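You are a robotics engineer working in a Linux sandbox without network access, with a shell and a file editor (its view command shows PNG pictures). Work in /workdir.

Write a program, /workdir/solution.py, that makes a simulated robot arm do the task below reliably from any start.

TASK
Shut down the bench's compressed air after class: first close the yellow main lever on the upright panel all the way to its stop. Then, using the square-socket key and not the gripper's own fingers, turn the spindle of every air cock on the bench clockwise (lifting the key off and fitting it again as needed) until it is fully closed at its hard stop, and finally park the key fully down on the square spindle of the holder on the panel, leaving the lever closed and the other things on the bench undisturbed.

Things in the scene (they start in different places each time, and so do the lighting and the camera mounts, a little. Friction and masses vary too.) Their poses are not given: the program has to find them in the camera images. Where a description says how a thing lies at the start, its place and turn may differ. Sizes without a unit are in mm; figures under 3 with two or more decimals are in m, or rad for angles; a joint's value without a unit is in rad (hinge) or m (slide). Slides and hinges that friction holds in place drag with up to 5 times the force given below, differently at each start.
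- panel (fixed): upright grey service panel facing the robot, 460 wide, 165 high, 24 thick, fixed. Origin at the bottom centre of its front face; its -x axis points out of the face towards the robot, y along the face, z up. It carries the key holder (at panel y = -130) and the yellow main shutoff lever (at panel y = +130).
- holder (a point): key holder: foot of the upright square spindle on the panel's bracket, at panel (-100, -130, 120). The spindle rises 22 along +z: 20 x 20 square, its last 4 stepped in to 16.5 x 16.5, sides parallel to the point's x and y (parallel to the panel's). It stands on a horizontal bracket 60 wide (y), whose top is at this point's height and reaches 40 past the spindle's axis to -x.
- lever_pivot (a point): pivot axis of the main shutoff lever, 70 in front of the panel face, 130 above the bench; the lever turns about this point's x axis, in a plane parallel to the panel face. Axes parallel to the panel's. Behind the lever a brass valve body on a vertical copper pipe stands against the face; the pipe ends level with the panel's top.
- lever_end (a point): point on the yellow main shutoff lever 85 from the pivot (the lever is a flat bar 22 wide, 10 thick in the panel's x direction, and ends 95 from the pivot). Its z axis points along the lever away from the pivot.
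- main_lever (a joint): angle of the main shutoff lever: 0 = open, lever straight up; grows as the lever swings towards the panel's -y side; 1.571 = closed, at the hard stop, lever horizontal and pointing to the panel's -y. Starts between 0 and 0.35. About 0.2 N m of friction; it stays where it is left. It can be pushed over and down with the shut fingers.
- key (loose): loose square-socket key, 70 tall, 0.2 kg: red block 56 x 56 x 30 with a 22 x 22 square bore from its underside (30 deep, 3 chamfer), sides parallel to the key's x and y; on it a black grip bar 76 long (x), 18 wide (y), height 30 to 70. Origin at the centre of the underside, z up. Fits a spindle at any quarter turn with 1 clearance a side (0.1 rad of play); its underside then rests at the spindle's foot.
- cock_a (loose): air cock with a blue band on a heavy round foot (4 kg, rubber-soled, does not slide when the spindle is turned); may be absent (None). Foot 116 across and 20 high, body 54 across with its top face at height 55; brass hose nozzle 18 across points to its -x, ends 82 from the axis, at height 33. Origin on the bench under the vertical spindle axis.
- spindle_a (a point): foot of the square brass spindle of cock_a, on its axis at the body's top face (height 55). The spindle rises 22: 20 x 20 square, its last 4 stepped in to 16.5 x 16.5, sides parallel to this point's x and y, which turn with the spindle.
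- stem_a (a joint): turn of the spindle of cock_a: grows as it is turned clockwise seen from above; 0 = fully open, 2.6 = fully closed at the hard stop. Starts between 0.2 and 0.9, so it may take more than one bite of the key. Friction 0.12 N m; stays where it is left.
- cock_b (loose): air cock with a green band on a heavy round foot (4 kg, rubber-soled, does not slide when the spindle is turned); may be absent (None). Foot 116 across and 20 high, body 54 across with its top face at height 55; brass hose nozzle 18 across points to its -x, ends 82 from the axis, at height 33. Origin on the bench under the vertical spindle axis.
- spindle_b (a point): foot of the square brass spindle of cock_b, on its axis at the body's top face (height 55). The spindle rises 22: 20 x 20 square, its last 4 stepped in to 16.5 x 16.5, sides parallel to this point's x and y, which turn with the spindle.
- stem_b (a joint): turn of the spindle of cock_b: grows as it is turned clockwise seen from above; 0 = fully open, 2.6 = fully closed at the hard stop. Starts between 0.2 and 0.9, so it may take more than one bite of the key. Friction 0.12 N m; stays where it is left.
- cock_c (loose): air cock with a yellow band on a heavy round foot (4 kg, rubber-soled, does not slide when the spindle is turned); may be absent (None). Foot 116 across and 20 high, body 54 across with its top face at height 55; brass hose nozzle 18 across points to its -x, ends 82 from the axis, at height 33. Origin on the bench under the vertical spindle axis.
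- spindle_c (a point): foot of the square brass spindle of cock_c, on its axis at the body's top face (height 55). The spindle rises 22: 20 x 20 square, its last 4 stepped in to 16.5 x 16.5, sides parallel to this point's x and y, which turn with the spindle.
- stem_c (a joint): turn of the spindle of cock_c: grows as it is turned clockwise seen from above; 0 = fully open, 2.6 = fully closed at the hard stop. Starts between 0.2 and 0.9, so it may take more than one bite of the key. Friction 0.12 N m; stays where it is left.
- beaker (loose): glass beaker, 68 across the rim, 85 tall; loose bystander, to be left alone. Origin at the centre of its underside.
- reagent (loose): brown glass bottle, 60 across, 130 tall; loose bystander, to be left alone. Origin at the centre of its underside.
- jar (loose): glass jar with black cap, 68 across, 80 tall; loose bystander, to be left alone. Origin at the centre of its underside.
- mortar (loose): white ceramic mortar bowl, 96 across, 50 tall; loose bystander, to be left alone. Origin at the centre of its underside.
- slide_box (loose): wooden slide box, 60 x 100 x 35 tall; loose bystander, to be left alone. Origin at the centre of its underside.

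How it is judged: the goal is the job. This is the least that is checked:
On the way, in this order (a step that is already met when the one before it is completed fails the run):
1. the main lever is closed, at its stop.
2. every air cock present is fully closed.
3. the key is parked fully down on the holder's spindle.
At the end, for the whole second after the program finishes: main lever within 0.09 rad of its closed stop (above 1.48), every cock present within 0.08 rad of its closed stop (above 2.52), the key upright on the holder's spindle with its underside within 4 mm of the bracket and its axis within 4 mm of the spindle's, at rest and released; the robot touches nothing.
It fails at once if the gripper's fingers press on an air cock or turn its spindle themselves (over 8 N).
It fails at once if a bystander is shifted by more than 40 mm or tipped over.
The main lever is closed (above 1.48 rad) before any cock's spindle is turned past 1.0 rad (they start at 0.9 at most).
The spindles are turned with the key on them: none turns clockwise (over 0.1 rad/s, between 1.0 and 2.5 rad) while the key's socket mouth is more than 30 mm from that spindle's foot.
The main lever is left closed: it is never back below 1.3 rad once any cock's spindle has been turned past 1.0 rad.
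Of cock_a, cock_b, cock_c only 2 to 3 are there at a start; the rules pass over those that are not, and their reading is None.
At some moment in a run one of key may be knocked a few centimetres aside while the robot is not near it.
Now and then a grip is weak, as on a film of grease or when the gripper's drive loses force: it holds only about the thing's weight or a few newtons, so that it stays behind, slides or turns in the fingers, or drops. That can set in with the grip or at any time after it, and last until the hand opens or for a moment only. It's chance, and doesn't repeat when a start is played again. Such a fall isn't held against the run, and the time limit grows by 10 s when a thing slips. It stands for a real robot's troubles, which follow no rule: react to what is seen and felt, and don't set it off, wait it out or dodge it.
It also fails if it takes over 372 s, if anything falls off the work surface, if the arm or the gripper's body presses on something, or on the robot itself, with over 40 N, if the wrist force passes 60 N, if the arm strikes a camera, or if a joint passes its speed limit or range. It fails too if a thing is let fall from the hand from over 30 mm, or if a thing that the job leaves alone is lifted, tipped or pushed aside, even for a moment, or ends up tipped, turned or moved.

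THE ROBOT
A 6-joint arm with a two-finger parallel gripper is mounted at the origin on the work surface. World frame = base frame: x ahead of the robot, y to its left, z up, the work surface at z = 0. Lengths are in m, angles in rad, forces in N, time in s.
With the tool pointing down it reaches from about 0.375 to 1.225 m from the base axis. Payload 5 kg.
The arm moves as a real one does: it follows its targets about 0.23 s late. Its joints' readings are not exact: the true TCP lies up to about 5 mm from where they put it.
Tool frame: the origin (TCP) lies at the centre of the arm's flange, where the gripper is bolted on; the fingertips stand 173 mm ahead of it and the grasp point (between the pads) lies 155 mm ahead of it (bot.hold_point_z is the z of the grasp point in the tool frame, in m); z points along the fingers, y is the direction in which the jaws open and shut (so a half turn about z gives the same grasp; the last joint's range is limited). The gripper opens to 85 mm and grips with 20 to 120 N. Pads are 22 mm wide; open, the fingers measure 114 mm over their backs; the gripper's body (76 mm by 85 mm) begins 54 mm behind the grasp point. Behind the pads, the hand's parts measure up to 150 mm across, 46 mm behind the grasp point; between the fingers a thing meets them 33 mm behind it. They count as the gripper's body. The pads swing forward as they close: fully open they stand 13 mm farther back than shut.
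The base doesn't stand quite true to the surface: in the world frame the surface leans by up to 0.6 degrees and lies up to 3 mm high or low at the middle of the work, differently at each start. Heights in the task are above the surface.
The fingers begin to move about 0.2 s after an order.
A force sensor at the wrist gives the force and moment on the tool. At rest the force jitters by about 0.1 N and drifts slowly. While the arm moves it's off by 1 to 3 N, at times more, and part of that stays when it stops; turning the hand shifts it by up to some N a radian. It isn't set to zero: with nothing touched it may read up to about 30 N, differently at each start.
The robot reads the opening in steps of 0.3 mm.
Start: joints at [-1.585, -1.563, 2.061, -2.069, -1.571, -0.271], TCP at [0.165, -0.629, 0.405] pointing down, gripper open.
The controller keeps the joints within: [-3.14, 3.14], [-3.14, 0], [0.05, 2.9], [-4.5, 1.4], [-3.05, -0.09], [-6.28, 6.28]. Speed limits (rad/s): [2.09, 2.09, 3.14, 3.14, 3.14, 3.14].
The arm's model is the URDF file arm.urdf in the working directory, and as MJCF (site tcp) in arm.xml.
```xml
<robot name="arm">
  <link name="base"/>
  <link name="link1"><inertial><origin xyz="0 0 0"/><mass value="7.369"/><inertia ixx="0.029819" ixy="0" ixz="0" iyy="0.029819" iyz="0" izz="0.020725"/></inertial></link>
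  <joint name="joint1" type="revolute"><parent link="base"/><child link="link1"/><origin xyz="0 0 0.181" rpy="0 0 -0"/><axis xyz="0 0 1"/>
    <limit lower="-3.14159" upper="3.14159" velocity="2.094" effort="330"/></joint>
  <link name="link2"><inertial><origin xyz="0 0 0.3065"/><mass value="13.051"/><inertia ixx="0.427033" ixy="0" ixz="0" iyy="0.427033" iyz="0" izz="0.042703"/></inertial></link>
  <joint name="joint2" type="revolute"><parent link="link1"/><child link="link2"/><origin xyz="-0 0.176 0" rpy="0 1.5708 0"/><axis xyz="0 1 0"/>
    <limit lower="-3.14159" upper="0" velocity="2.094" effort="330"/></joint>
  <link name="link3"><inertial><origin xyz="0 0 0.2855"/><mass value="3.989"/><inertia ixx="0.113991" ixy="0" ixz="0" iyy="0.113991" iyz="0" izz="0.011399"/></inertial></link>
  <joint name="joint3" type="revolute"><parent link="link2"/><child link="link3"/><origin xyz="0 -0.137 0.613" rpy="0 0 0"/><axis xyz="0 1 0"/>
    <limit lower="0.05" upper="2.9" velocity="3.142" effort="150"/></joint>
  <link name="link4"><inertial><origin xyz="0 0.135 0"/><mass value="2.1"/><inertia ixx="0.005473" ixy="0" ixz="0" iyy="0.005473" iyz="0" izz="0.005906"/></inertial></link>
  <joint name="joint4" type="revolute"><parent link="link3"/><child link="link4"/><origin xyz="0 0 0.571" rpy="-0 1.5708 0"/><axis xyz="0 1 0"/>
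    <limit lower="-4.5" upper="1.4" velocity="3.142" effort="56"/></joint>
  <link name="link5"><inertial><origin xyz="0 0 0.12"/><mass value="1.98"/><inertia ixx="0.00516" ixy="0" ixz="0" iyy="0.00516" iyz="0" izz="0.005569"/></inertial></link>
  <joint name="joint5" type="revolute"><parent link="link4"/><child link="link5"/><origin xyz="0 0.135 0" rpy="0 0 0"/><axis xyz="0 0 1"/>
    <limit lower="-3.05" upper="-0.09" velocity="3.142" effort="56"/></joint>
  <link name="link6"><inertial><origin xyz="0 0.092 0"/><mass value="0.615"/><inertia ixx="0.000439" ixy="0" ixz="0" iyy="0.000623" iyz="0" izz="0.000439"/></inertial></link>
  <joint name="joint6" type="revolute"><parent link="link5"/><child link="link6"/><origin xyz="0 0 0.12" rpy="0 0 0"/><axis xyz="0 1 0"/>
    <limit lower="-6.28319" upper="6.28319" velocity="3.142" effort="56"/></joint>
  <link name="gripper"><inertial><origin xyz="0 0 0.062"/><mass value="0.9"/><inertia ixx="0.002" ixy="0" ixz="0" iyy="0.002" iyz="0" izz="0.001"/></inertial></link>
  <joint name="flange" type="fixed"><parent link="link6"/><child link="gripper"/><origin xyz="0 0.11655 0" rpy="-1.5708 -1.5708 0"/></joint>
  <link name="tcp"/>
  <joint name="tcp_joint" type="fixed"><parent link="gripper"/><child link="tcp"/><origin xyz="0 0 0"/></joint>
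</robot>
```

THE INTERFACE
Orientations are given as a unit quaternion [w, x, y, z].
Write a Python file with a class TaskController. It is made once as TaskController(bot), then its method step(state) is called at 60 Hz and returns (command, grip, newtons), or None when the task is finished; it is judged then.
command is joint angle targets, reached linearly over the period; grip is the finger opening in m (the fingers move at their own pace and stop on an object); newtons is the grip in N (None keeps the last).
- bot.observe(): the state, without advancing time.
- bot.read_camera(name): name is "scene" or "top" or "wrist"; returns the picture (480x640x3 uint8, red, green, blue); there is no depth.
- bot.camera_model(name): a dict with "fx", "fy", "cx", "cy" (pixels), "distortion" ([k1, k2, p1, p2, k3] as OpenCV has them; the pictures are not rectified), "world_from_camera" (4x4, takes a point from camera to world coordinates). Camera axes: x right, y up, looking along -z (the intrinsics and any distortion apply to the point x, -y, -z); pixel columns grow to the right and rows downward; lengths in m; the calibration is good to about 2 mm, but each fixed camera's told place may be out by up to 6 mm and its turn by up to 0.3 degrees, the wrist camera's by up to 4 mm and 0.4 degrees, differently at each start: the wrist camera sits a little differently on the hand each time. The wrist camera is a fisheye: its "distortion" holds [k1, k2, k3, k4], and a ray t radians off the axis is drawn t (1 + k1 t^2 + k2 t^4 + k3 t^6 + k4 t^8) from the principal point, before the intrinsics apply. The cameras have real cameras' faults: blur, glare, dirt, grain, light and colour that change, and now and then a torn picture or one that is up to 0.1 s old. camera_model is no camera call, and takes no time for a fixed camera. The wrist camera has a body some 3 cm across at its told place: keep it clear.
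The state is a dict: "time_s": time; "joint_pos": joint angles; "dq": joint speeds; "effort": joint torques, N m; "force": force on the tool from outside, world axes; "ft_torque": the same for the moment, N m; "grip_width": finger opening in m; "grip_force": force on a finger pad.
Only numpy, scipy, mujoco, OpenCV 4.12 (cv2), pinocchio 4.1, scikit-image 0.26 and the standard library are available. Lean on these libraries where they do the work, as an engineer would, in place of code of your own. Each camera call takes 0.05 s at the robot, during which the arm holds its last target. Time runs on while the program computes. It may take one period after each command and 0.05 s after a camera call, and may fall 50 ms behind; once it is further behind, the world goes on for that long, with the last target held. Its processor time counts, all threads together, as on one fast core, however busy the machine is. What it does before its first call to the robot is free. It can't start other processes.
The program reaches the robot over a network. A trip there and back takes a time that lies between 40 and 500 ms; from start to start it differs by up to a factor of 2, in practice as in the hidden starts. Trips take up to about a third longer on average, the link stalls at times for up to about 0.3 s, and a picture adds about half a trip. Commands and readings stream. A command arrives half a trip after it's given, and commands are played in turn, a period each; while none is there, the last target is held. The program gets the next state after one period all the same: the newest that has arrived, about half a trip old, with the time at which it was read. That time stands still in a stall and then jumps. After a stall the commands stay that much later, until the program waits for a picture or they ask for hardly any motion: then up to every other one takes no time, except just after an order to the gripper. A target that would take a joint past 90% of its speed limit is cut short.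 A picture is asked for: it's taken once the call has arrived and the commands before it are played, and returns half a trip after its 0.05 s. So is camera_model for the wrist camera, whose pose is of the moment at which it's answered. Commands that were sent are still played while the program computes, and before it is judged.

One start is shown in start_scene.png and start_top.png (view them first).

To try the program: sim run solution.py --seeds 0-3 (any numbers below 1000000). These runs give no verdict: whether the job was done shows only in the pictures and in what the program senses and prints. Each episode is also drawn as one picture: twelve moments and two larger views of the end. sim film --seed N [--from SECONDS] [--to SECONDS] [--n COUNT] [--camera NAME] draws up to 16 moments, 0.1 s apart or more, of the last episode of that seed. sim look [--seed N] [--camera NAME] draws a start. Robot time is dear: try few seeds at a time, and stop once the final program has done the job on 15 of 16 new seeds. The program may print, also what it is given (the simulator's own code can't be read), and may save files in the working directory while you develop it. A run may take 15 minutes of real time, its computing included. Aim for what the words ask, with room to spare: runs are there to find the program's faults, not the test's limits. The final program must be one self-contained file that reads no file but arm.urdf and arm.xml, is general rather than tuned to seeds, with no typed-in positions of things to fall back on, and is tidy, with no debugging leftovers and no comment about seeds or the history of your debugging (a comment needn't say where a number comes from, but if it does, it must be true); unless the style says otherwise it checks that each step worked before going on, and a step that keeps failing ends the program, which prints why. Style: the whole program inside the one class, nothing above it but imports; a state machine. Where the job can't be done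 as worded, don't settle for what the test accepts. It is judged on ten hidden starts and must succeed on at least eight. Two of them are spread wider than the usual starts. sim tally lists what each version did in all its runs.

```bash
cd /workdir; ls -la; cat arm.xml; sim --help; nproc; python -V
```

View /workdir/start_scene.png

View /workdir/start_top.png

```text
total 892
drwxr-xr-x  3 agent agent   4096 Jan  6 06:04 .
drwxr-xr-x 23 root  root    4096 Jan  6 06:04 ..
-rw-r--r--  1 agent agent   2856 Jan  1  1970 arm.urdf
-rw-r--r--  1 agent agent   1911 Jan  1  1970 arm.xml
drwxr-xr-x  2 agent agent   4096 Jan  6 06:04 pics
-rw-r--r--  1 agent agent 532217 Jan  1  1970 start_scene.png
-rw-r--r--  1 agent agent 356689 Jan  1  1970 start_top.png
<mujoco model="arm">
  <compiler angle="radian" eulerseq="XYZ"/>
  <worldbody>
    <body name="link1" pos="0 0 0.181" euler="0 0 -0">
      <joint name="joint1" axis="0 0 1" range="-3.14159 3.14159" armature="7.38"/>
      <inertial pos="0 0 0" mass="7.369" fullinertia="0.029819 0.029819 0.020725 0 0 0"/>
      <body name="link2" pos="-0 0.176 0" euler="0 1.5708 0">
        <joint name="joint2" axis="0 1 0" range="-3.14159 0" armature="7.38"/>
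        <inertial pos="0 0 0.3065" mass="13.051" fullinertia="0.427033 0.427033 0.042703 0 0 0"/>
        <body name="link3" pos="0 -0.137 0.613" euler="0 0 0">
          <joint name="joint3" axis="0 1 0" range="0.05 2.9" armature="2.77"/>
          <inertial pos="0 0 0.2855" mass="3.989" fullinertia="0.113991 0.113991 0.011399 0 0 0"/>
          <body name="link4" pos="0 0 0.571" euler="-0 1.5708 0">
            <joint name="joint4" axis="0 1 0" range="-4.5 1.4" armature="0.847"/>
            <inertial pos="0 0.135 0" mass="2.1" fullinertia="0.005473 0.005473 0.005906 0 0 0"/>
            <body name="link5" pos="0 0.135 0" euler="0 0 0">
              <joint name="joint5" axis="0 0 1" range="-3.05 -0.09" armature="0.839"/>
              <inertial pos="0 0 0.12" mass="1.98" fullinertia="0.00516 0.00516 0.005569 0 0 0"/>
              <body name="link6" pos="0 0 0.12" euler="0 0 0">
                <joint name="joint6" axis="0 1 0" range="-6.28319 6.28319" armature="0.833"/>
                <inertial pos="0 0.092 0" mass="0.615" fullinertia="0.000439 0.000623 0.000439 0 0 0"/>
                <body name="gripper" pos="0 0.11655 0" euler="-1.5708 -1.5708 0">
                  <inertial pos="0 0 0.062" mass="0.9" diaginertia="0.002 0.002 0.001"/>
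                  <site name="tcp" pos="0 0 0"/>
                </body>
              </body>
            </body>
          </body>
        </body>
      </body>
    </body>
  </worldbody>
</mujoco>usage: sim [-h] {run,look,film,tally} ...

positional arguments:
  {run,look,film,tally}

options:
  -h, --help            show this help message and exit
4
Python 3.13.15
```

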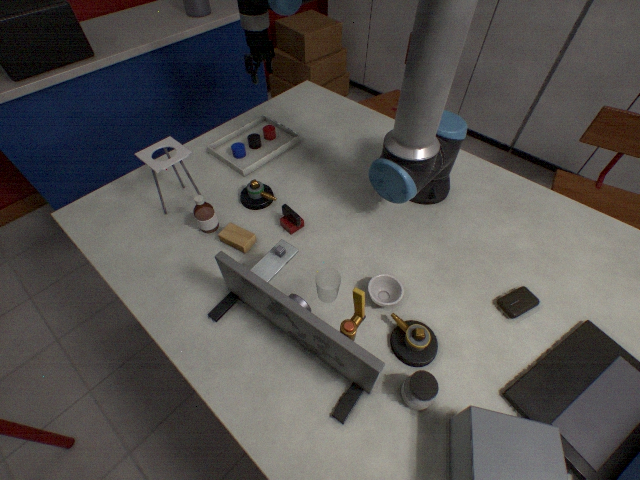

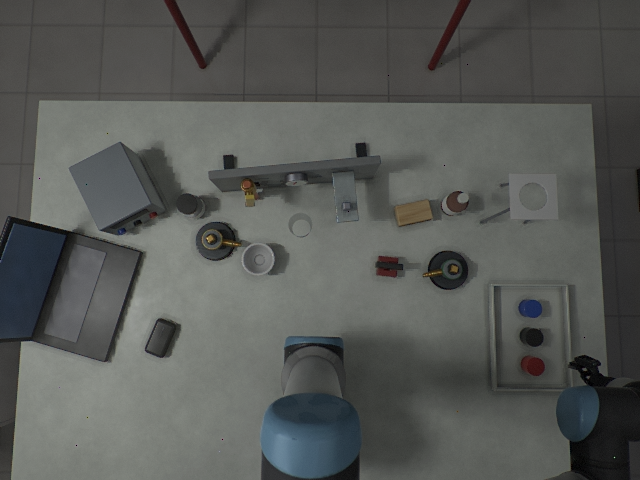

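```bash
cd /workdir; for c in run look film tally; do sim $c --help; done; ls pics; time sim look --seed 1 --camera top; sim look --seed 1 --camera wrist; ls pics
```

```text
usage: sim run [-h] [--seeds SEEDS] [--film] program

positional arguments:
  program

options:
  -h, --help     show this help message and exit
  --seeds SEEDS
  --film
usage: sim look [-h] [--seed SEED] [--camera CAMERA]

options:
  -h, --help       show this help message and exit
  --seed SEED
  --camera CAMERA
usage: sim film [-h] [--seed SEED] [--from START] [--to STOP] [--n N]
                [--camera CAMERA]

options:
  -h, --help       show this help message and exit
  --seed SEED
  --from START
  --to STOP
  --n N
  --camera CAMERA
usage: sim tally [-h] [program]

positional arguments:
  program

options:
  -h, --help  show this help message and exit
picture: /workdir/pics/look_1.png
picture: /workdir/pics/look_2.png
look_1.png
look_2.png

real	0m2.495s
user	0m0.032s
sys	0m0.004s
```

```bash
cd /workdir; for s in 2 3 4 5 6 7 8 9 10 11 12 13; do sim look --seed $s --camera top; done; python -c "
import cv2,numpy as np
ims=[cv2.imread(f'pics/look_{i}.png') for i in range(3,15)]
print(ims[0].shape)
cv2.imwrite('m1.png',np.vstack([np.hstack(ims[i:i+3]) for i in (0,3)]))
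cv2.imwrite('m2.png',np.vstack([np.hstack(ims[i:i+3]) for i in (6,9)]))
"
```

View /workdir/m1.png

View /workdir/m2.png

View /workdir/pics/look_2.png

```text
picture: /workdir/pics/look_3.png
picture: /workdir/pics/look_4.png
picture: /workdir/pics/look_5.png
picture: /workdir/pics/look_6.png
picture: /workdir/pics/look_7.png
picture: /workdir/pics/look_8.png
picture: /workdir/pics/look_9.png
picture: /workdir/pics/look_10.png
picture: /workdir/pics/look_11.png
picture: /workdir/pics/look_12.png
picture: /workdir/pics/look_13.png
picture: /workdir/pics/look_14.png
(480, 640, 3)
```

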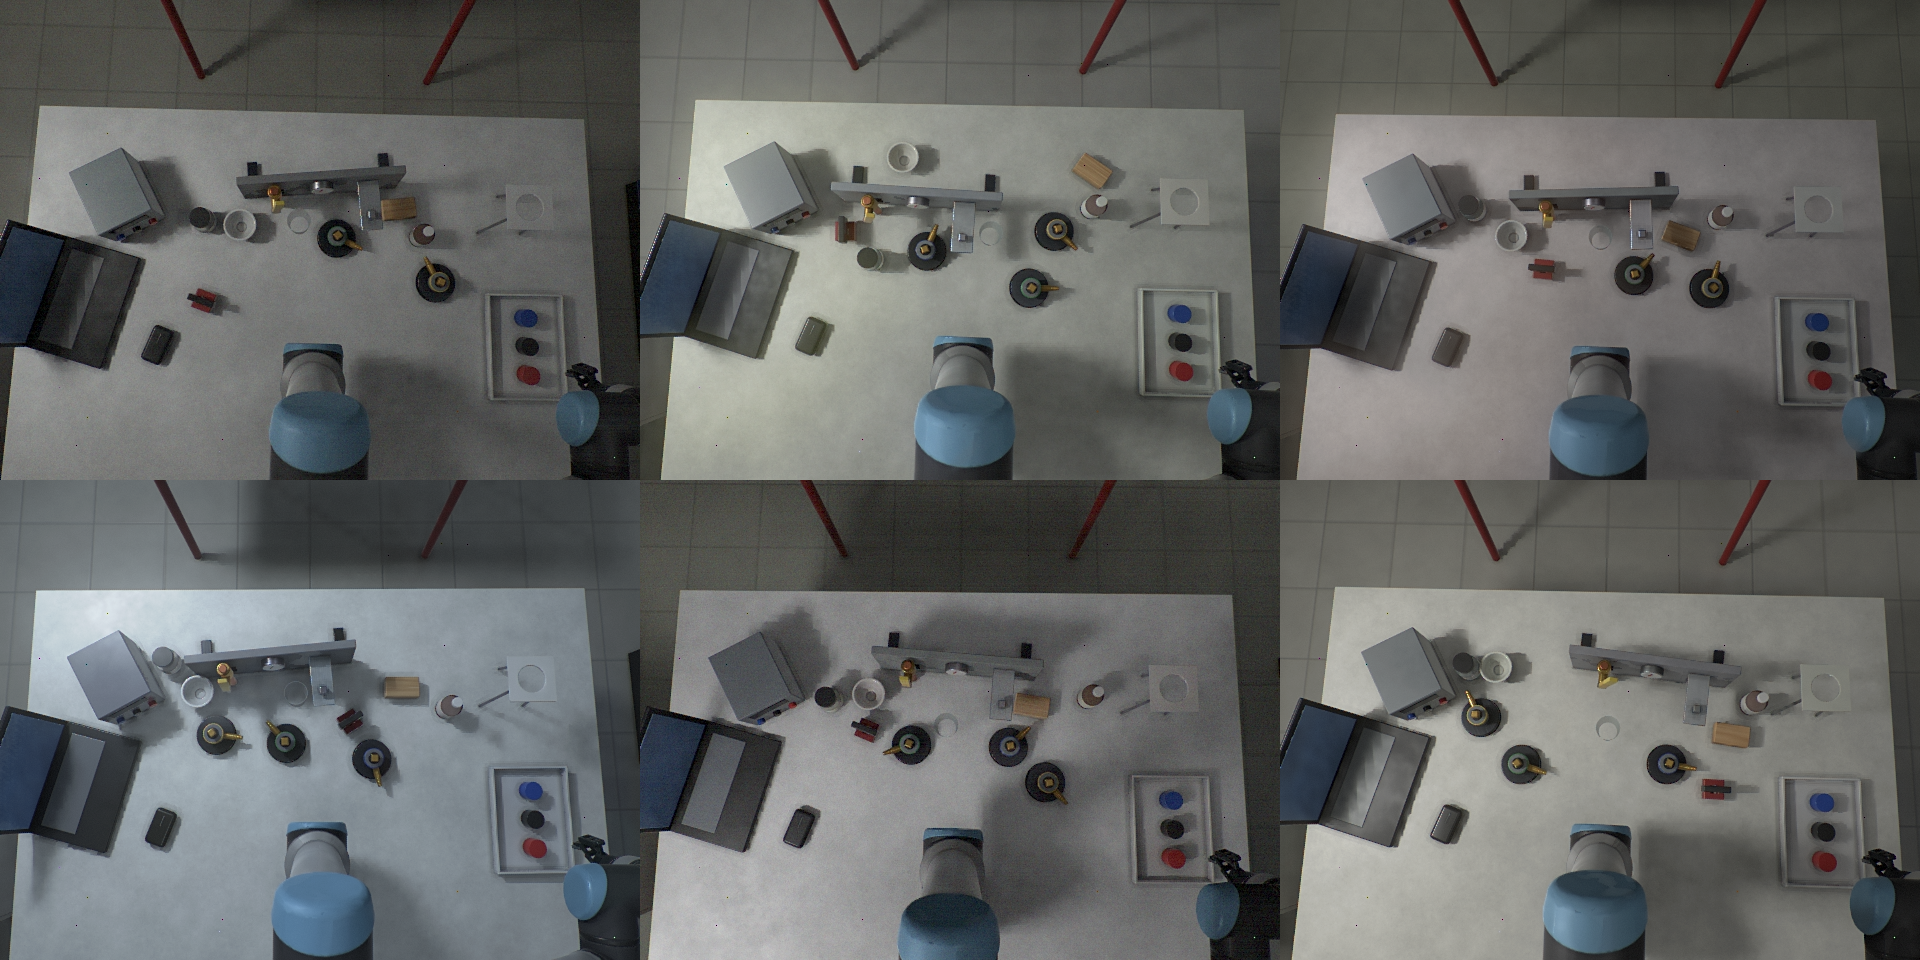

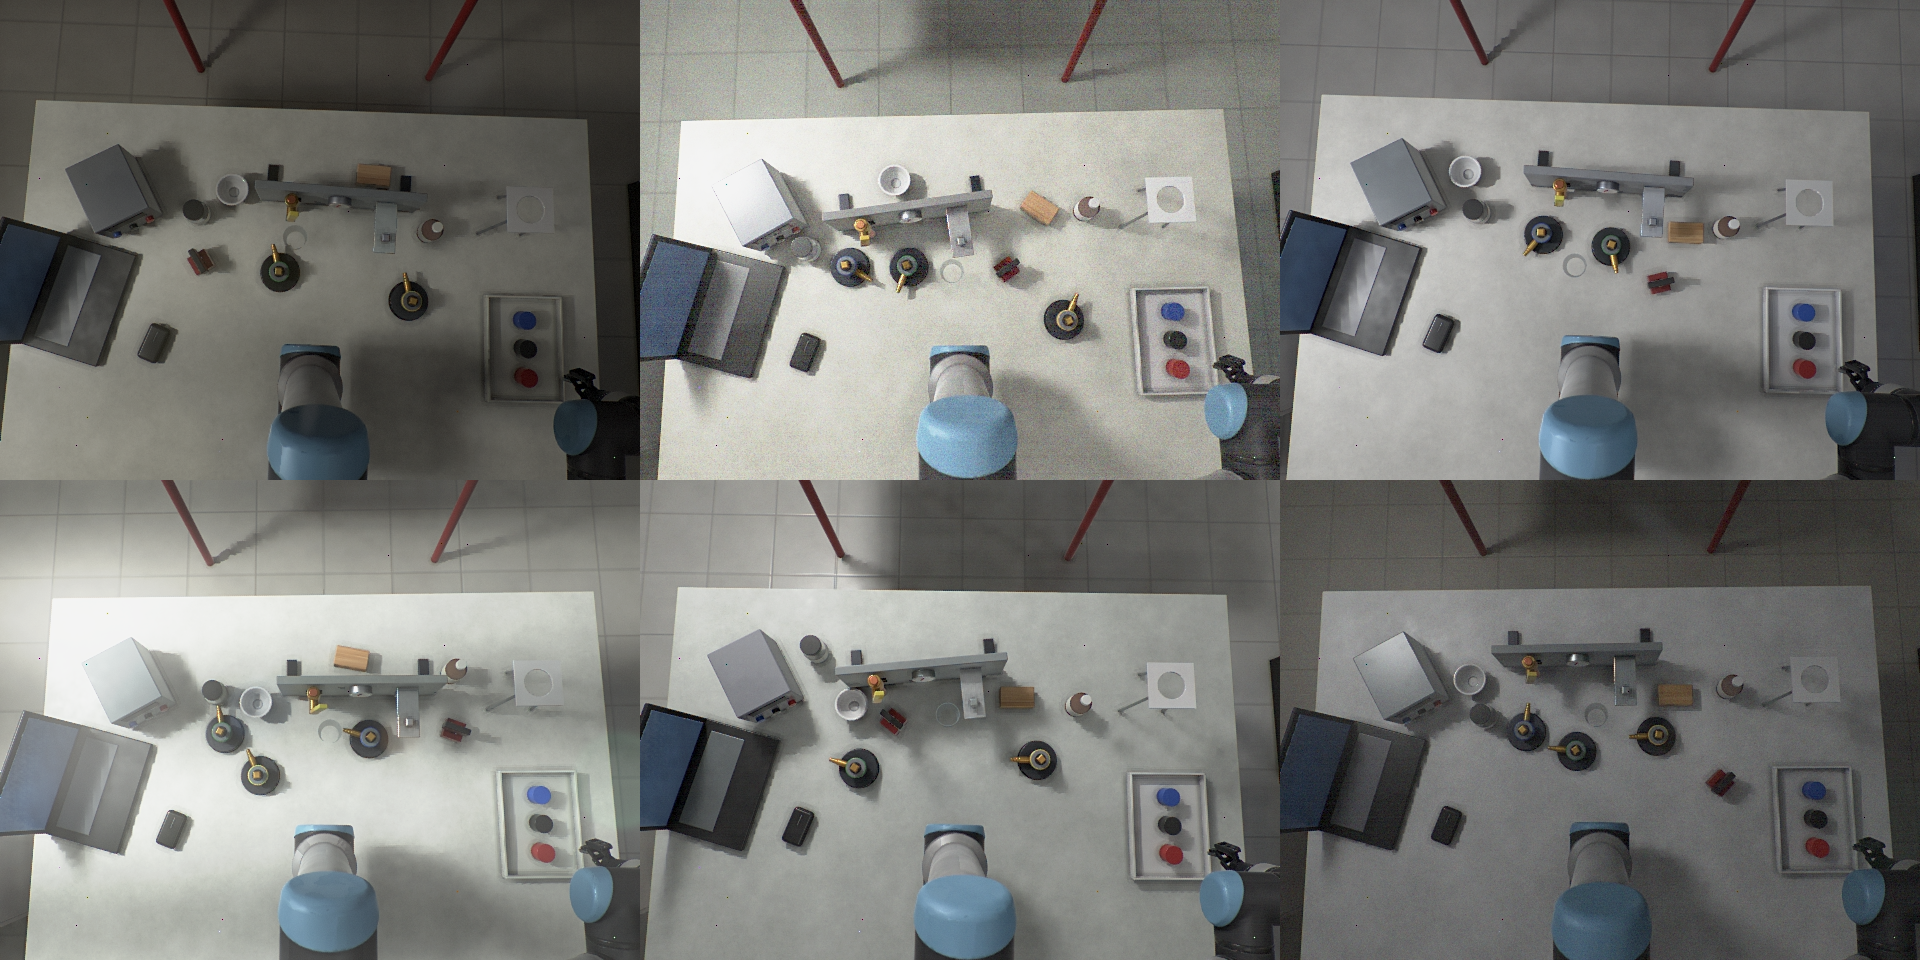

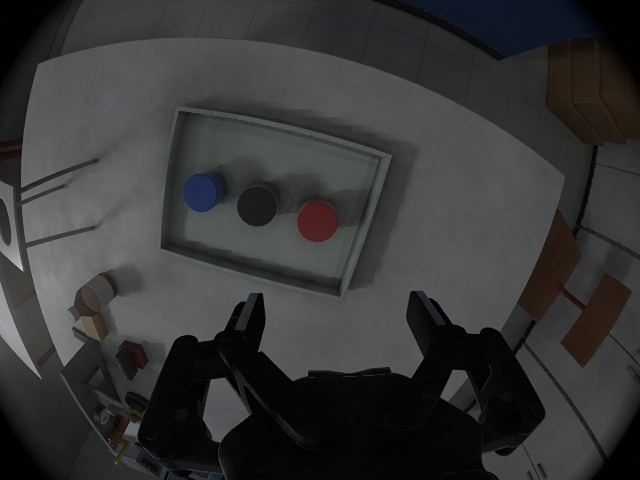

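```bash
cd /workdir; mkdir -p dev data; cat > dev/p0.py <<'E'
import numpy as np, pickle, mujoco, time
class TaskController:
    def __init__(s,bot):
        s.bot=bot
        np.set_printoptions(precision=4,suppress=True)
        st=bot.observe(); print(st, bot.hold_point_z, [a for a in dir(bot) if a[0]!='_'])
        m=mujoco.MjModel.from_xml_path('arm.xml'); d=mujoco.MjData(m); d.qpos[:]=st['joint_pos']; mujoco.mj_kinematics(m,d)
        T=np.eye(4); T[:3,:3]=d.site_xmat[0].reshape(3,3); T[:3,3]=d.site_xpos[0]; print(T)
        for n in ('scene','top','wrist'):
            c=bot.camera_model(n); print(n,c, bot.observe()['time_s'])
            im=bot.read_camera(n); print(bot.observe()['time_s'])
        print(np.linalg.inv(T)@np.array(c['world_from_camera']))
        s.q=np.array(st['joint_pos']); s.k=0
    def step(s,st):
        s.k+=1
        if s.k%3==0: print(s.k,round(st['time_s'],3),np.array(st['joint_pos'])-s.q,st['force'],st['ft_torque'],st['grip_width'])
        if s.k>90: return None
        q=s.q.copy(); q[5]+=min(max(s.k-20,0),20)*0.01
        return q,0.085 if s.k<20 else 0.0,40
E
sim run dev/p0.py --seeds 0
```

```text
seed 0: ran (3.94 s)
  peaks (forces smoothed over 0.04 s; joint_speed as a share of its limit): {'wrist_N': 0.07, 'joint_speed': 0.17}
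  printed:
    {'time_s': 0.0, 'joint_pos': array([-1.585 , -1.5633,  2.0612, -2.0688, -1.5708, -0.2711]), 'dq': array([ 0.0014, -0.0008, -0.0028, -0.0013, -0.0015, -0.0003]), 'effort': array([ -0.1535, -41.8927, -41.4689,  -4.1302,  -0.0235,   0.0062]), 'force': array([  6.0919,  11.7455, -19.676 ]), 'ft_torque': array([ 0.4002, -0.026 ,  0.109 ]), 'grip_force': 0.0, 'grip_width': 0.085255} 0.1547 ['Unreachable', 'camera_model', 'hold_point_z', 'observe', 'read_camera']
    [[ 0.254  -0.9672 -0.      0.1651]
     [-0.9672 -0.254  -0.0001 -0.6287]
     [ 0.0001  0.     -1.      0.4047]
     [ 0.      0.      0.      1.    ]]
    scene {'fx': 332.17777777777775, 'fy': 332.17777777777775, 'cx': 319.5, 'cy': 239.5, 'distortion': array([ 0.001 , -0.0002,  0.    ,  0.    ,  0.    ]), 'world_from_camera': array([[-0.6843, -0.5907,  0.4275,  0.8921],
           [ 0.7291, -0.5638,  0.3879,  0.3335],
           [ 0.0119,  0.5772,  0.8165,  0.8449],
           [ 0.    ,  0.    ,  0.    ,  1.    ]])} 0.0
    0.225
    top {'fx': 460.82, 'fy': 460.82, 'cx': 319.5, 'cy': 239.5, 'distortion': array([-0.,  0.,  0.,  0.,  0.]), 'world_from_camera': array([[-0.0073,  0.9907, -0.1358,  0.3717],
           [-1.    , -0.0078, -0.0028, -0.0209],
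           [-0.0039,  0.1358,  0.9907,  1.3467],
           [ 0.    ,  0.    ,  0.    ,  1.    ]])} 0.225
    0.525
    wrist {'fx': 265.145, 'fy': 265.475, 'cx': 315.96, 'cy': 238.75, 'distortion': array([-0.0184, -0.0012, -0.0013,  0.    ]), 'world_from_camera': array([[-0.9673,  0.2399,  0.0826,  0.2002],
           [-0.2537, -0.9157, -0.3117, -0.705 ],
           [ 0.0008, -0.3225,  0.9466,  0.3741],
           [ 0.    ,  0.    ,  0.    ,  1.    ]])} 0.675
    0.9667
    [[-0.0003  0.9466  0.3225  0.0828]
     [ 1.      0.0005 -0.0006 -0.0146]
     [-0.0008  0.3225 -0.9466  0.0306]
     [ 0.      0.      0.      1.    ]]
    3 1.0 [ 0.      0.     -0.0001 -0.      0.      0.    ] [  6.137   11.7324 -19.7525] [ 0.3992 -0.0225  0.1095] 0.085255
    6 1.05 [ 0.      0.     -0.      0.     -0.      0.0001] [  5.996   11.5767 -19.7463] [ 0.4009 -0.0192  0.1077] 0.085255
    9 1.1 [ 0.  0. -0.  0. -0.  0.] [  6.0691  11.7808 -19.6829] [ 0.4    -0.0267  0.1137] 0.085255
    12 1.142 [-0.      0.     -0.     -0.     -0.      0.0001] [  6.1372  11.7367 -19.7287] [ 0.4044 -0.0275  0.1062] 0.085255
    15 1.2 [ 0.  0. -0. -0. -0.  0.] [  6.1852  11.8557 -19.7636] [ 0.3959 -0.0279  0.1069] 0.085255
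    18 1.25 [ 0.      0.     -0.      0.      0.      0.0001] [  6.0609  11.735  -19.7527] [ 0.3962 -0.0263  0.1156] 0.085255
    21 1.308 [ 0.     -0.     -0.0001  0.      0.      0.    ] [  6.0837  11.83   -19.4665] [ 0.3965 -0.0269  0.1058] 0.085255
    24 1.358 [-0.  0. -0. -0.  0.  0.] [  6.0476  11.6855 -19.7117] [ 0.3976 -0.0255  0.1091] 0.08496000000000001
    27 1.408 [ 0.     -0.     -0.      0.     -0.0001  0.    ] [  6.3943  11.8316 -19.6208] [ 0.3968 -0.0223  0.106 ] 0.08496000000000001
    30 1.45 [-0.      0.     -0.0001 -0.      0.      0.    ] [  6.0494  11.7522 -19.5851] [ 0.4027 -0.023   0.1056] 0.08496000000000001
    33 1.508 [ 0.  0. -0. -0. -0.  0.] [  6.2741  11.8433 -19.7081] [ 0.3949 -0.0268  0.1097] 0.08496000000000001
    36 1.55 [-0.      0.     -0.      0.     -0.      0.0004] [  6.1786  11.7387 -19.6615] [ 0.397  -0.0286  0.1128] 0.08496000000000001
    39 1.6 [ 0.      0.      0.      0.     -0.      0.0044] [  6.1104  12.2408 -19.789 ] [ 0.4042 -0.0251  0.1103] 0.08496000000000001
    42 1.658 [-0.     -0.     -0.     -0.     -0.      0.0168] [  6.5436  11.9282 -19.6387] [ 0.4091 -0.024   0.1102] 0.08496000000000001
    45 1.708 [ 0.      0.     -0.     -0.      0.      0.0333] [  6.3334  11.9448 -19.786 ] [ 0.4122 -0.0236  0.1205] 0.08053500000000001
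    48 1.758 [ 0.     0.    -0.    -0.     0.     0.054] [  6.2664  11.9544 -20.3433] [ 0.4177 -0.024   0.1165] 0.074045
    51 1.8 [ 0.     -0.     -0.     -0.      0.      0.0735] [  6.1043  11.9353 -19.9389] [ 0.4093 -0.0362  0.1084] 0.068145
    54 1.858 [0.     0.     0.     0.     0.     0.1033] [  6.6957  11.1377 -19.9525] [ 0.4194 -0.0395  0.109 ] 0.059885
    57 1.9 [ 0.     -0.     -0.     -0.      0.      0.1249] [  6.8015  11.7288 -19.8488] [ 0.4235 -0.0449  0.1129] 0.05369
    60 1.95 [ 0.     -0.      0.      0.     -0.      0.1468] [  7.2379  11.8785 -19.9041] [ 0.4287 -0.0453  0.1128] 0.046020000000000005
    63 2.008 [-0.      0.      0.     -0.      0.      0.1656] [  6.7843  11.6821 -19.773 ] [ 0.4344 -0.0467  0.1066] 0.036875000000000005
    66 2.058 [-0.      0.     -0.     -0.     -0.      0.1767] [  6.7176  11.8441 -19.9117] [ 0.4314 -0.0462  0.1108] 0.02891
    69 2.1 [-0.     -0.     -0.     -0.     -0.      0.1833] [  6.4966  11.6674 -19.8341] [ 0.438  -0.0446  0.1175] 0.022420000000000002
    72 2.158 [-0.      0.      0.      0.     -0.      0.1897] [  6.4007  11.9187 -20.2074] [ 0.4362 -0.0433  0.1241] 0.01298
    75 2.2 [-0.      0.     -0.      0.     -0.      0.1928] [  6.3624  11.7362 -20.0095] [ 0.4366 -0.047   0.1139] 0.006785
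    78 2.258 [-0.     -0.      0.      0.      0.      0.1956] [  6.6237  11.8382 -19.9432] [ 0.4379 -0.0382  0.1197] 0.000295
    81 2.292 [-0.     -0.     -0.     -0.     -0.      0.1966] [  6.3544  12.0501 -20.0269] [ 0.439  -0.0358  0.1131] 0.0
    84 2.358 [-0.      0.     -0.      0.      0.      0.1981] [  6.4922  12.0166 -20.0457] [ 0.4387 -0.0433  0.113 ] 0.0
    87 2.4 [-0.     -0.     -0.     -0.     -0.      0.1987] [  6.508   11.9315 -20.0309] [ 0.4357 -0.0416  0.1171] 0.0
    90 2.458 [ 0.      0.      0.     -0.     -0.      0.1992] [  6.7215  11.762  -20.0277] [ 0.4363 -0.0397  0.1194] 0.0
seed 0 drawn, picture: /workdir/pics/film_1_0.png
1 run
```

```bash
cd /workdir; cat > dev/p1.py <<'E'
import numpy as np, pickle, glob
class TaskController:
    def __init__(s,bot):
        d={'top':[bot.read_camera('top') for _ in range(3)],'scene':[bot.read_camera('scene')],'mtop':bot.camera_model('top'),'mscene':bot.camera_model('scene')}
        import time
        pickle.dump(d,open(f'data/fix_{time.time_ns()}.pkl','wb')); print(bot.observe()['time_s'])
    def step(s,st): return None
E
sim run dev/p1.py --seeds 0-13 | grep -v -e peaks -e printed -e drawn; ls data
```

```text
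seed 0: ran (2.48 s)
    1.1
seed 1: ran (2.47 s)
    1.0833
seed 2: ran (2.63 s)
    1.2417
seed 3: ran (2.23 s)
    0.8667
seed 4: ran (2.29 s)
    0.925
seed 5: ran (2.14 s)
    0.7917
seed 6: ran (2.13 s)
    0.7833
seed 7: ran (2.26 s)
    0.8917
seed 8: ran (2.55 s)
    1.1667
seed 9: ran (2.57 s)
    1.175
seed 10: ran (2.66 s)
    1.2667
seed 11: ran (2.7 s)
    1.3
seed 12: ran (2.44 s)
    1.05
seed 13: ran (2.19 s)
    0.8333
14 run
fix_1799215609910994974.pkl
fix_1799215610026311774.pkl
fix_1799215610574318103.pkl
fix_1799215610626860862.pkl
fix_1799215615188497726.pkl
fix_1799215615324166443.pkl
fix_1799215615970391303.pkl
fix_1799215616102138775.pkl
fix_1799215620618802361.pkl
fix_1799215620794729209.pkl
fix_1799215621963832396.pkl
fix_1799215622284250362.pkl
fix_1799215625309424352.pkl
fix_1799215625614685087.pkl
```

```bash
cd /workdir; cat > dev/o.py <<'E'
import numpy as np, pickle, glob, cv2
def proj(m,P):
    T=np.array(m['world_from_camera']); p=(P-T[:3,3])@T[:3,:3]
    return np.stack([m['cx']+m['fx']*p[...,0]/-p[...,2], m['cy']+m['fy']*p[...,1]/p[...,2]],-1)
out=[]
for f in sorted(glob.glob('data/fix_*')):
    d=pickle.load(open(f,'rb')); im=np.median(d['top'],0).astype(np.float32)
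    X,Y=np.meshgrid(np.arange(0.9,0.25,-.0015),np.arange(.6,-.6,-.0015),indexing='ij')
    uv=proj(d['mtop'],np.stack([X,Y,0*X+.04],-1)).astype(np.float32)
    o=cv2.remap(im,uv[...,0],uv[...,1],cv2.INTER_CUBIC)
    o=o/np.median(o.reshape(-1,3),0)*170
    out.append(np.clip(o,0,255)[...,::-1].astype(np.uint8))
cv2.imwrite('m1.png',np.vstack([np.hstack(out[i:i+2]) for i in (0,2,4,6)]))
E
python dev/o.py
```

View /workdir/m1.png

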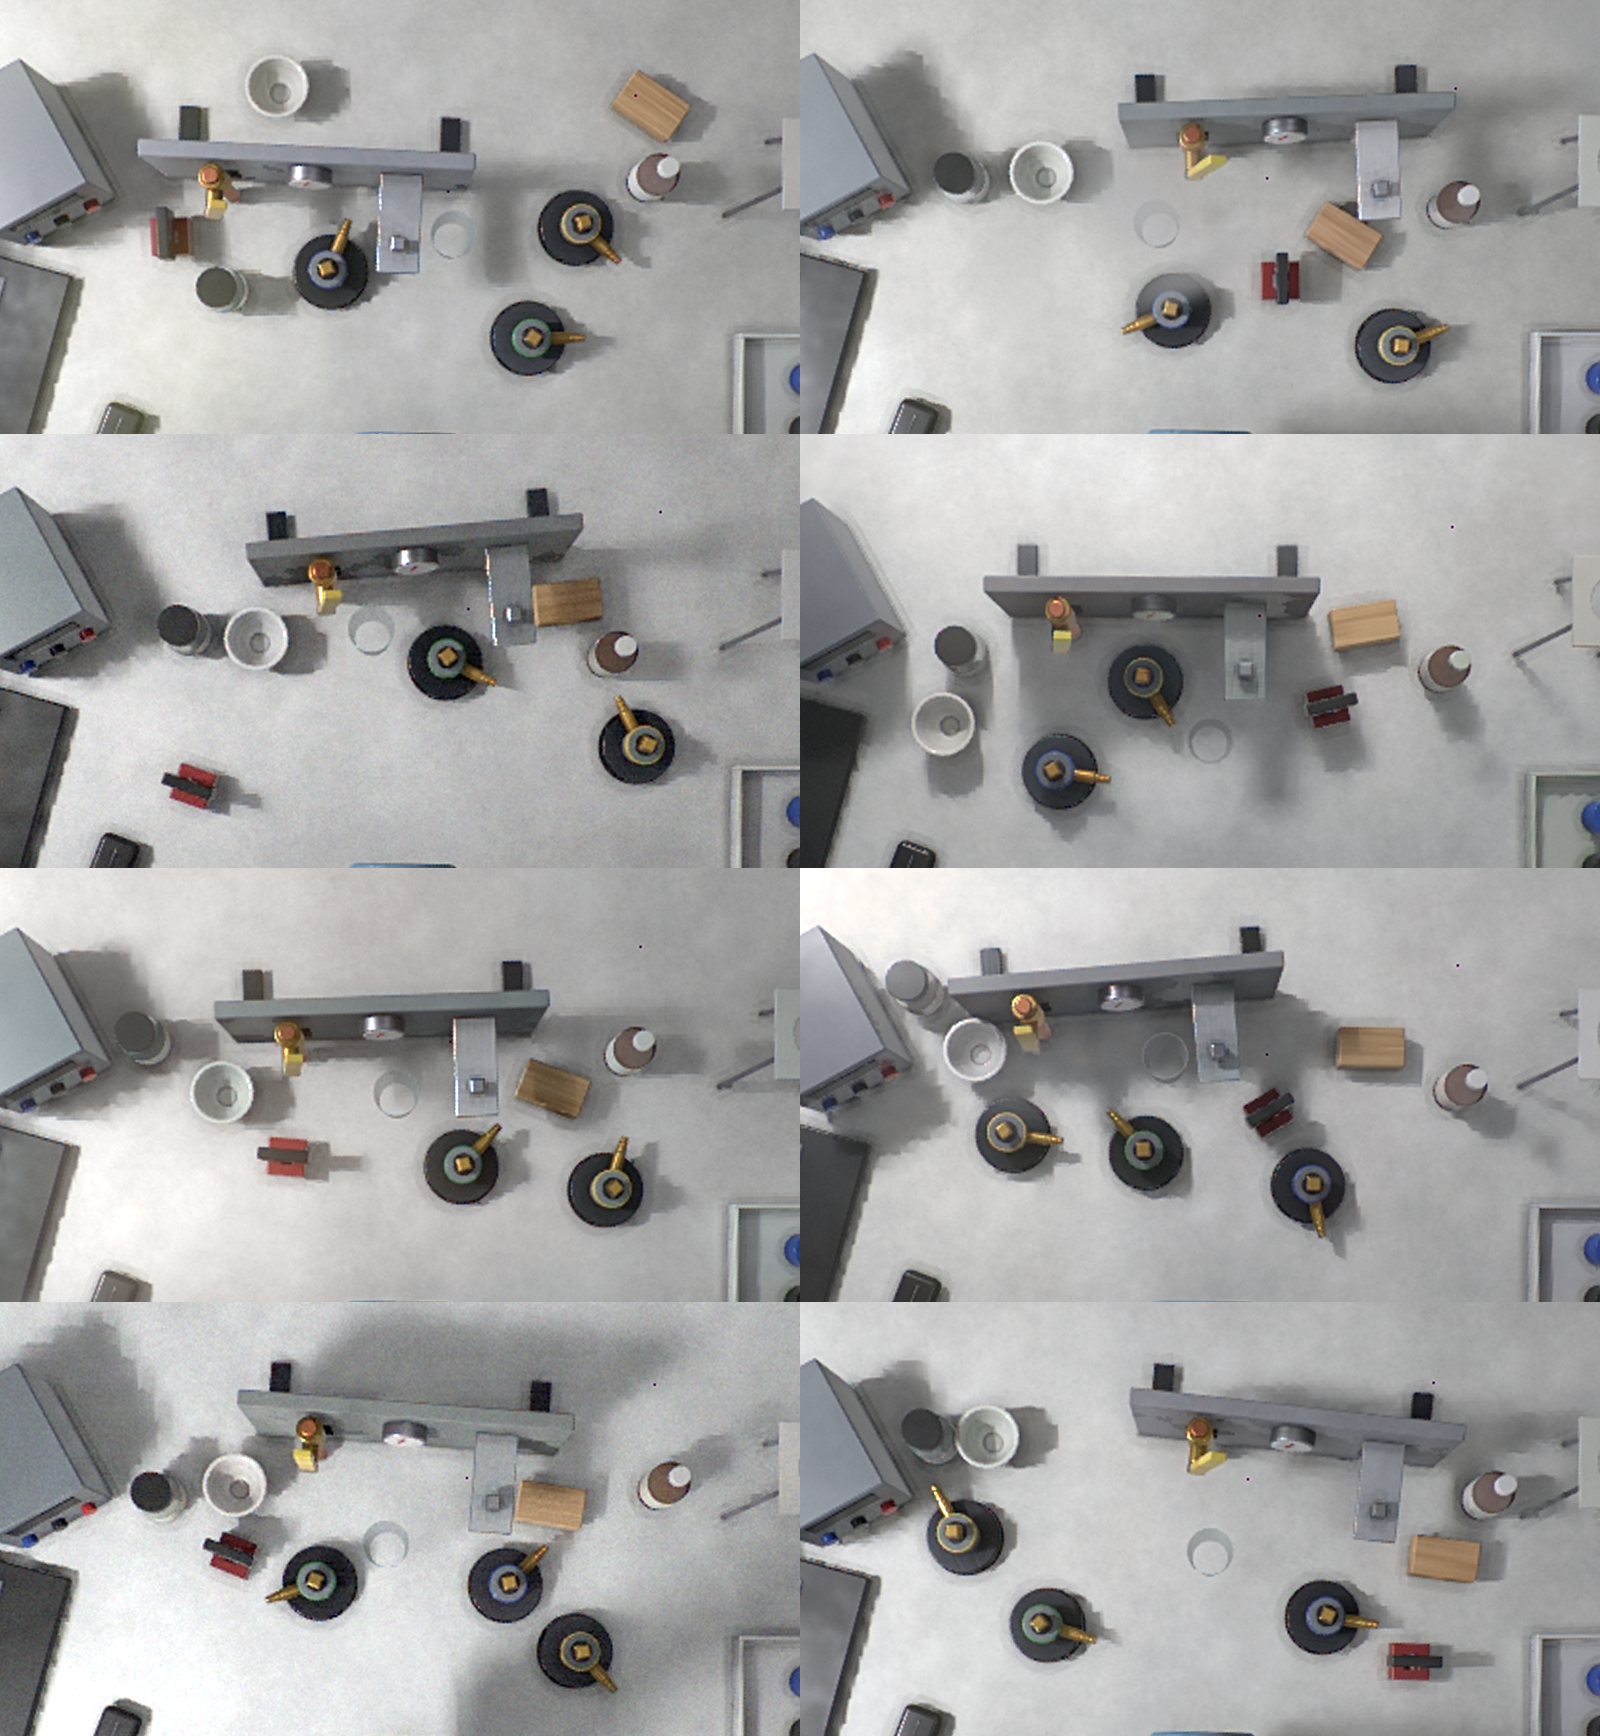

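```bash
cd /workdir; cat > dev/coarse.py <<'E'
import numpy as np, pickle, glob, cv2, time
cv2.setNumThreads(1)
def proj(m,P):
    T=np.array(m['world_from_camera']); p=(P-T[:3,3])@T[:3,:3]
    return np.stack([m['cx']+m['fx']*p[...,0]/-p[...,2], m['cy']+m['fy']*p[...,1]/p[...,2]],-1)
RES=.003
X,Y=np.meshgrid(np.arange(0.2,1.0,RES),np.arange(-.6,.6,RES),indexing='ij')
def prep(ims):
    im=np.median(ims,0).astype(np.float32)
    im=im/np.median(im[120:340,100:540].reshape(-1,3),0)
    return np.log(cv2.GaussianBlur(im,(0,0),.6)+.06)
def ortho(L,m,z):
    uv=proj(m,np.stack([X,Y,0*X+z],-1)).astype(np.float32)
    return cv2.remap(L,uv[...,0],uv[...,1],cv2.INTER_LINEAR,borderMode=cv2.BORDER_REPLICATE)
def grid(r,yaw=0):
    a=np.arange(-round(r/RES),round(r/RES)+1)*RES
    x,y=np.meshgrid(a,a,indexing='ij'); c,s=np.cos(yaw),np.sin(yaw)
    return c*x+s*y,-s*x+c*y
def mean(im,mask): return cv2.filter2D(im,-1,(mask/mask.sum()).astype(np.float32))
def grads(o):
    g=o.mean(2); gx=cv2.Sobel(g,-1,0,1)/8; gy=cv2.Sobel(g,-1,1,0)/8; n=np.hypot(gx,gy)+.04
    return gx/n,gy/n
def peaks(S,n,r):
    S=S.copy(); out=[]
    for _ in range(n):
        i=np.unravel_index(S.argmax(),S.shape); out.append((i,S[i])); S[np.hypot(X-X[i],Y-Y[i])<r]=-9
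    return out
def cocks(L,m):
    o=ortho(L,m,.015); gx,gy=grads(o); x,y=grid(.07); r=np.hypot(x,y)+1e-9; w=np.exp(-((r-.059)/.003)**2); w/=w.sum()
    rim=cv2.filter2D(gx,-1,(w*x/r).astype('f'))+cv2.filter2D(gy,-1,(w*y/r).astype('f'))
    o=ortho(L,m,.07); brass=np.clip(o[...,0]-o[...,2],0,.6)/.6
    b=mean(brass,r<.01)-mean(brass,(r>.03)&(r<.055))
    S=np.clip(rim,0,1)*np.clip(b*2,0,1)
    return [(X[i],Y[i],s) for i,s in peaks(S,4,.1)]
def key(L,m):
    o=ortho(L,m,.03); red=np.clip(o[...,0]-np.maximum(o[...,1],o[...,2])-np.abs(o[...,1]-o[...,2]),0,.5)/.5
    o=ortho(L,m,.07); red7=np.clip(o[...,0]-np.maximum(o[...,1],o[...,2])-np.abs(o[...,1]-o[...,2]),0,.5)/.5; dark=np.clip(-o.mean(2),0,.7)/.7*(1-red7)
    yaws=np.arange(18)*np.pi/18; S=[]
    for a in yaws:
        x,y=grid(.05,a); x,y=abs(x),abs(y)
        S.append(np.clip(mean(red,(x<.028)&(y<.028)&(y>.011))-mean(red,np.maximum(x,y)>.036),0,1)*np.clip(mean(dark,(x<.036)&(y<.008))-mean(red7,(x<.036)&(y<.008)),0,1))
    S=np.array(S); A=S.argmax(0)
    return [(X[i],Y[i],yaws[A[i]],s) for i,s in peaks(S.max(0),2,.08)]
def panel(L,m):
    o=ortho(L,m,.165); gx,gy=grads(o); cop=np.clip(o[...,0]-o[...,2],0,.6)/.6
    yaws=np.arange(-.6,.6,.025); S=[]
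    for a in yaws:
        x,y=grid(.24,a); c,s=np.cos(a),np.sin(a)
        back=np.exp(-((x-.024)/.003)**2)*(abs(y)<.23); back/=back.sum()
        ends=np.exp(-((abs(y)-.23)/.003)**2)*(abs(x-.012)<.012); ends*=np.sign(y)/ends.sum()*.5
        S.append(cv2.filter2D(gx,-1,(back*c-ends*s).astype('f'))+cv2.filter2D(gy,-1,(back*s+ends*c).astype('f'))+.5*mean(cop,np.hypot(x+.025,y-.13)<.012))
    S=np.array(S); A=S.argmax(0)
    return [(X[i],Y[i],yaws[A[i]],s) for i,s in peaks(S.max(0),2,.08)]
if __name__=='__main__':
  np.set_printoptions(precision=3,suppress=True,linewidth=200)
  for f in sorted(glob.glob('data/fix_*')):
    d=pickle.load(open(f,'rb')); t=time.time(); L=prep(d['top']); m=d['mtop']
    c,k,p=cocks(L,m),key(L,m),panel(L,m)
    print(np.array(c)[:,2],np.array(k[0]),round(k[1][3],2),np.array(p[0]),round(p[1][3],2),round(time.time()-t,2))
E
python dev/coarse.py
```

```text
[0.808 0.804 0.787 0.37 ] [0.548 0.348 0.    0.198] 0.08 [ 0.605  0.12  -0.05   1.16 ] 0.78 1.41
[0.785 0.733 0.233 0.231] [ 0.482 -0.12   0.     0.795] 0.1 [ 0.671 -0.123  0.025  1.066] 0.75 1.2
[0.837 0.829 0.32  0.286] [0.371 0.312 1.222 0.653] 0.13 [ 0.698 -0.021  0.1    1.372] 0.89 1.25
[0.779 0.776 0.365 0.343] [ 0.494 -0.192  1.745  0.631] 0.13 [0.632 0.066 0.    1.4  ] 0.82 1.19
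[0.82  0.808 0.342 0.261] [0.467 0.171 1.571 0.615] 0.11 [0.632 0.015 0.025 1.314] 0.91 1.17
[0.8   0.791 0.72  0.329] [ 0.536 -0.102  2.094  0.598] 0.08 [0.674 0.117 0.075 1.319] 0.8 1.17
[0.837 0.817 0.815 0.314] [0.521 0.249 1.222 0.734] 0.1 [ 0.701 -0.009 -0.075  0.92 ] 0.9 1.16
[0.813 0.801 0.798 0.275] [ 0.362 -0.315  1.571  0.706] 0.12 [ 0.659 -0.135 -0.125  1.11 ] 0.86 1.14
[0.821 0.807 0.414 0.222] [0.473 0.312 0.524 0.369] 0.14 [ 0.668 -0.066  0.1    1.02 ] 0.91 1.22
[0.794 0.772 0.743 0.344] [ 0.47  -0.141  2.094  0.723] 0.05 [0.605 0.12  0.125 1.107] 0.75 1.14
[0.759 0.751 0.708 0.274] [ 0.515 -0.384  1.222  0.402] 0.04 [ 0.602 -0.114  0.     1.037] 0.7 1.17
[0.803 0.794 0.266 0.255] [ 0.404 -0.195  1.745  0.746] 0.13 [ 0.65  -0.042 -0.05   1.191] 0.79 1.13
[0.803 0.8   0.336 0.331] [0.542 0.18  0.873 0.81 ] 0.12 [0.647 0.072 0.1   1.206] 0.79 1.17
[0.811 0.805 0.723 0.307] [ 0.362 -0.345  2.269  0.623] 0.05 [0.695 0.051 0.    1.276] 0.77 1.14
```

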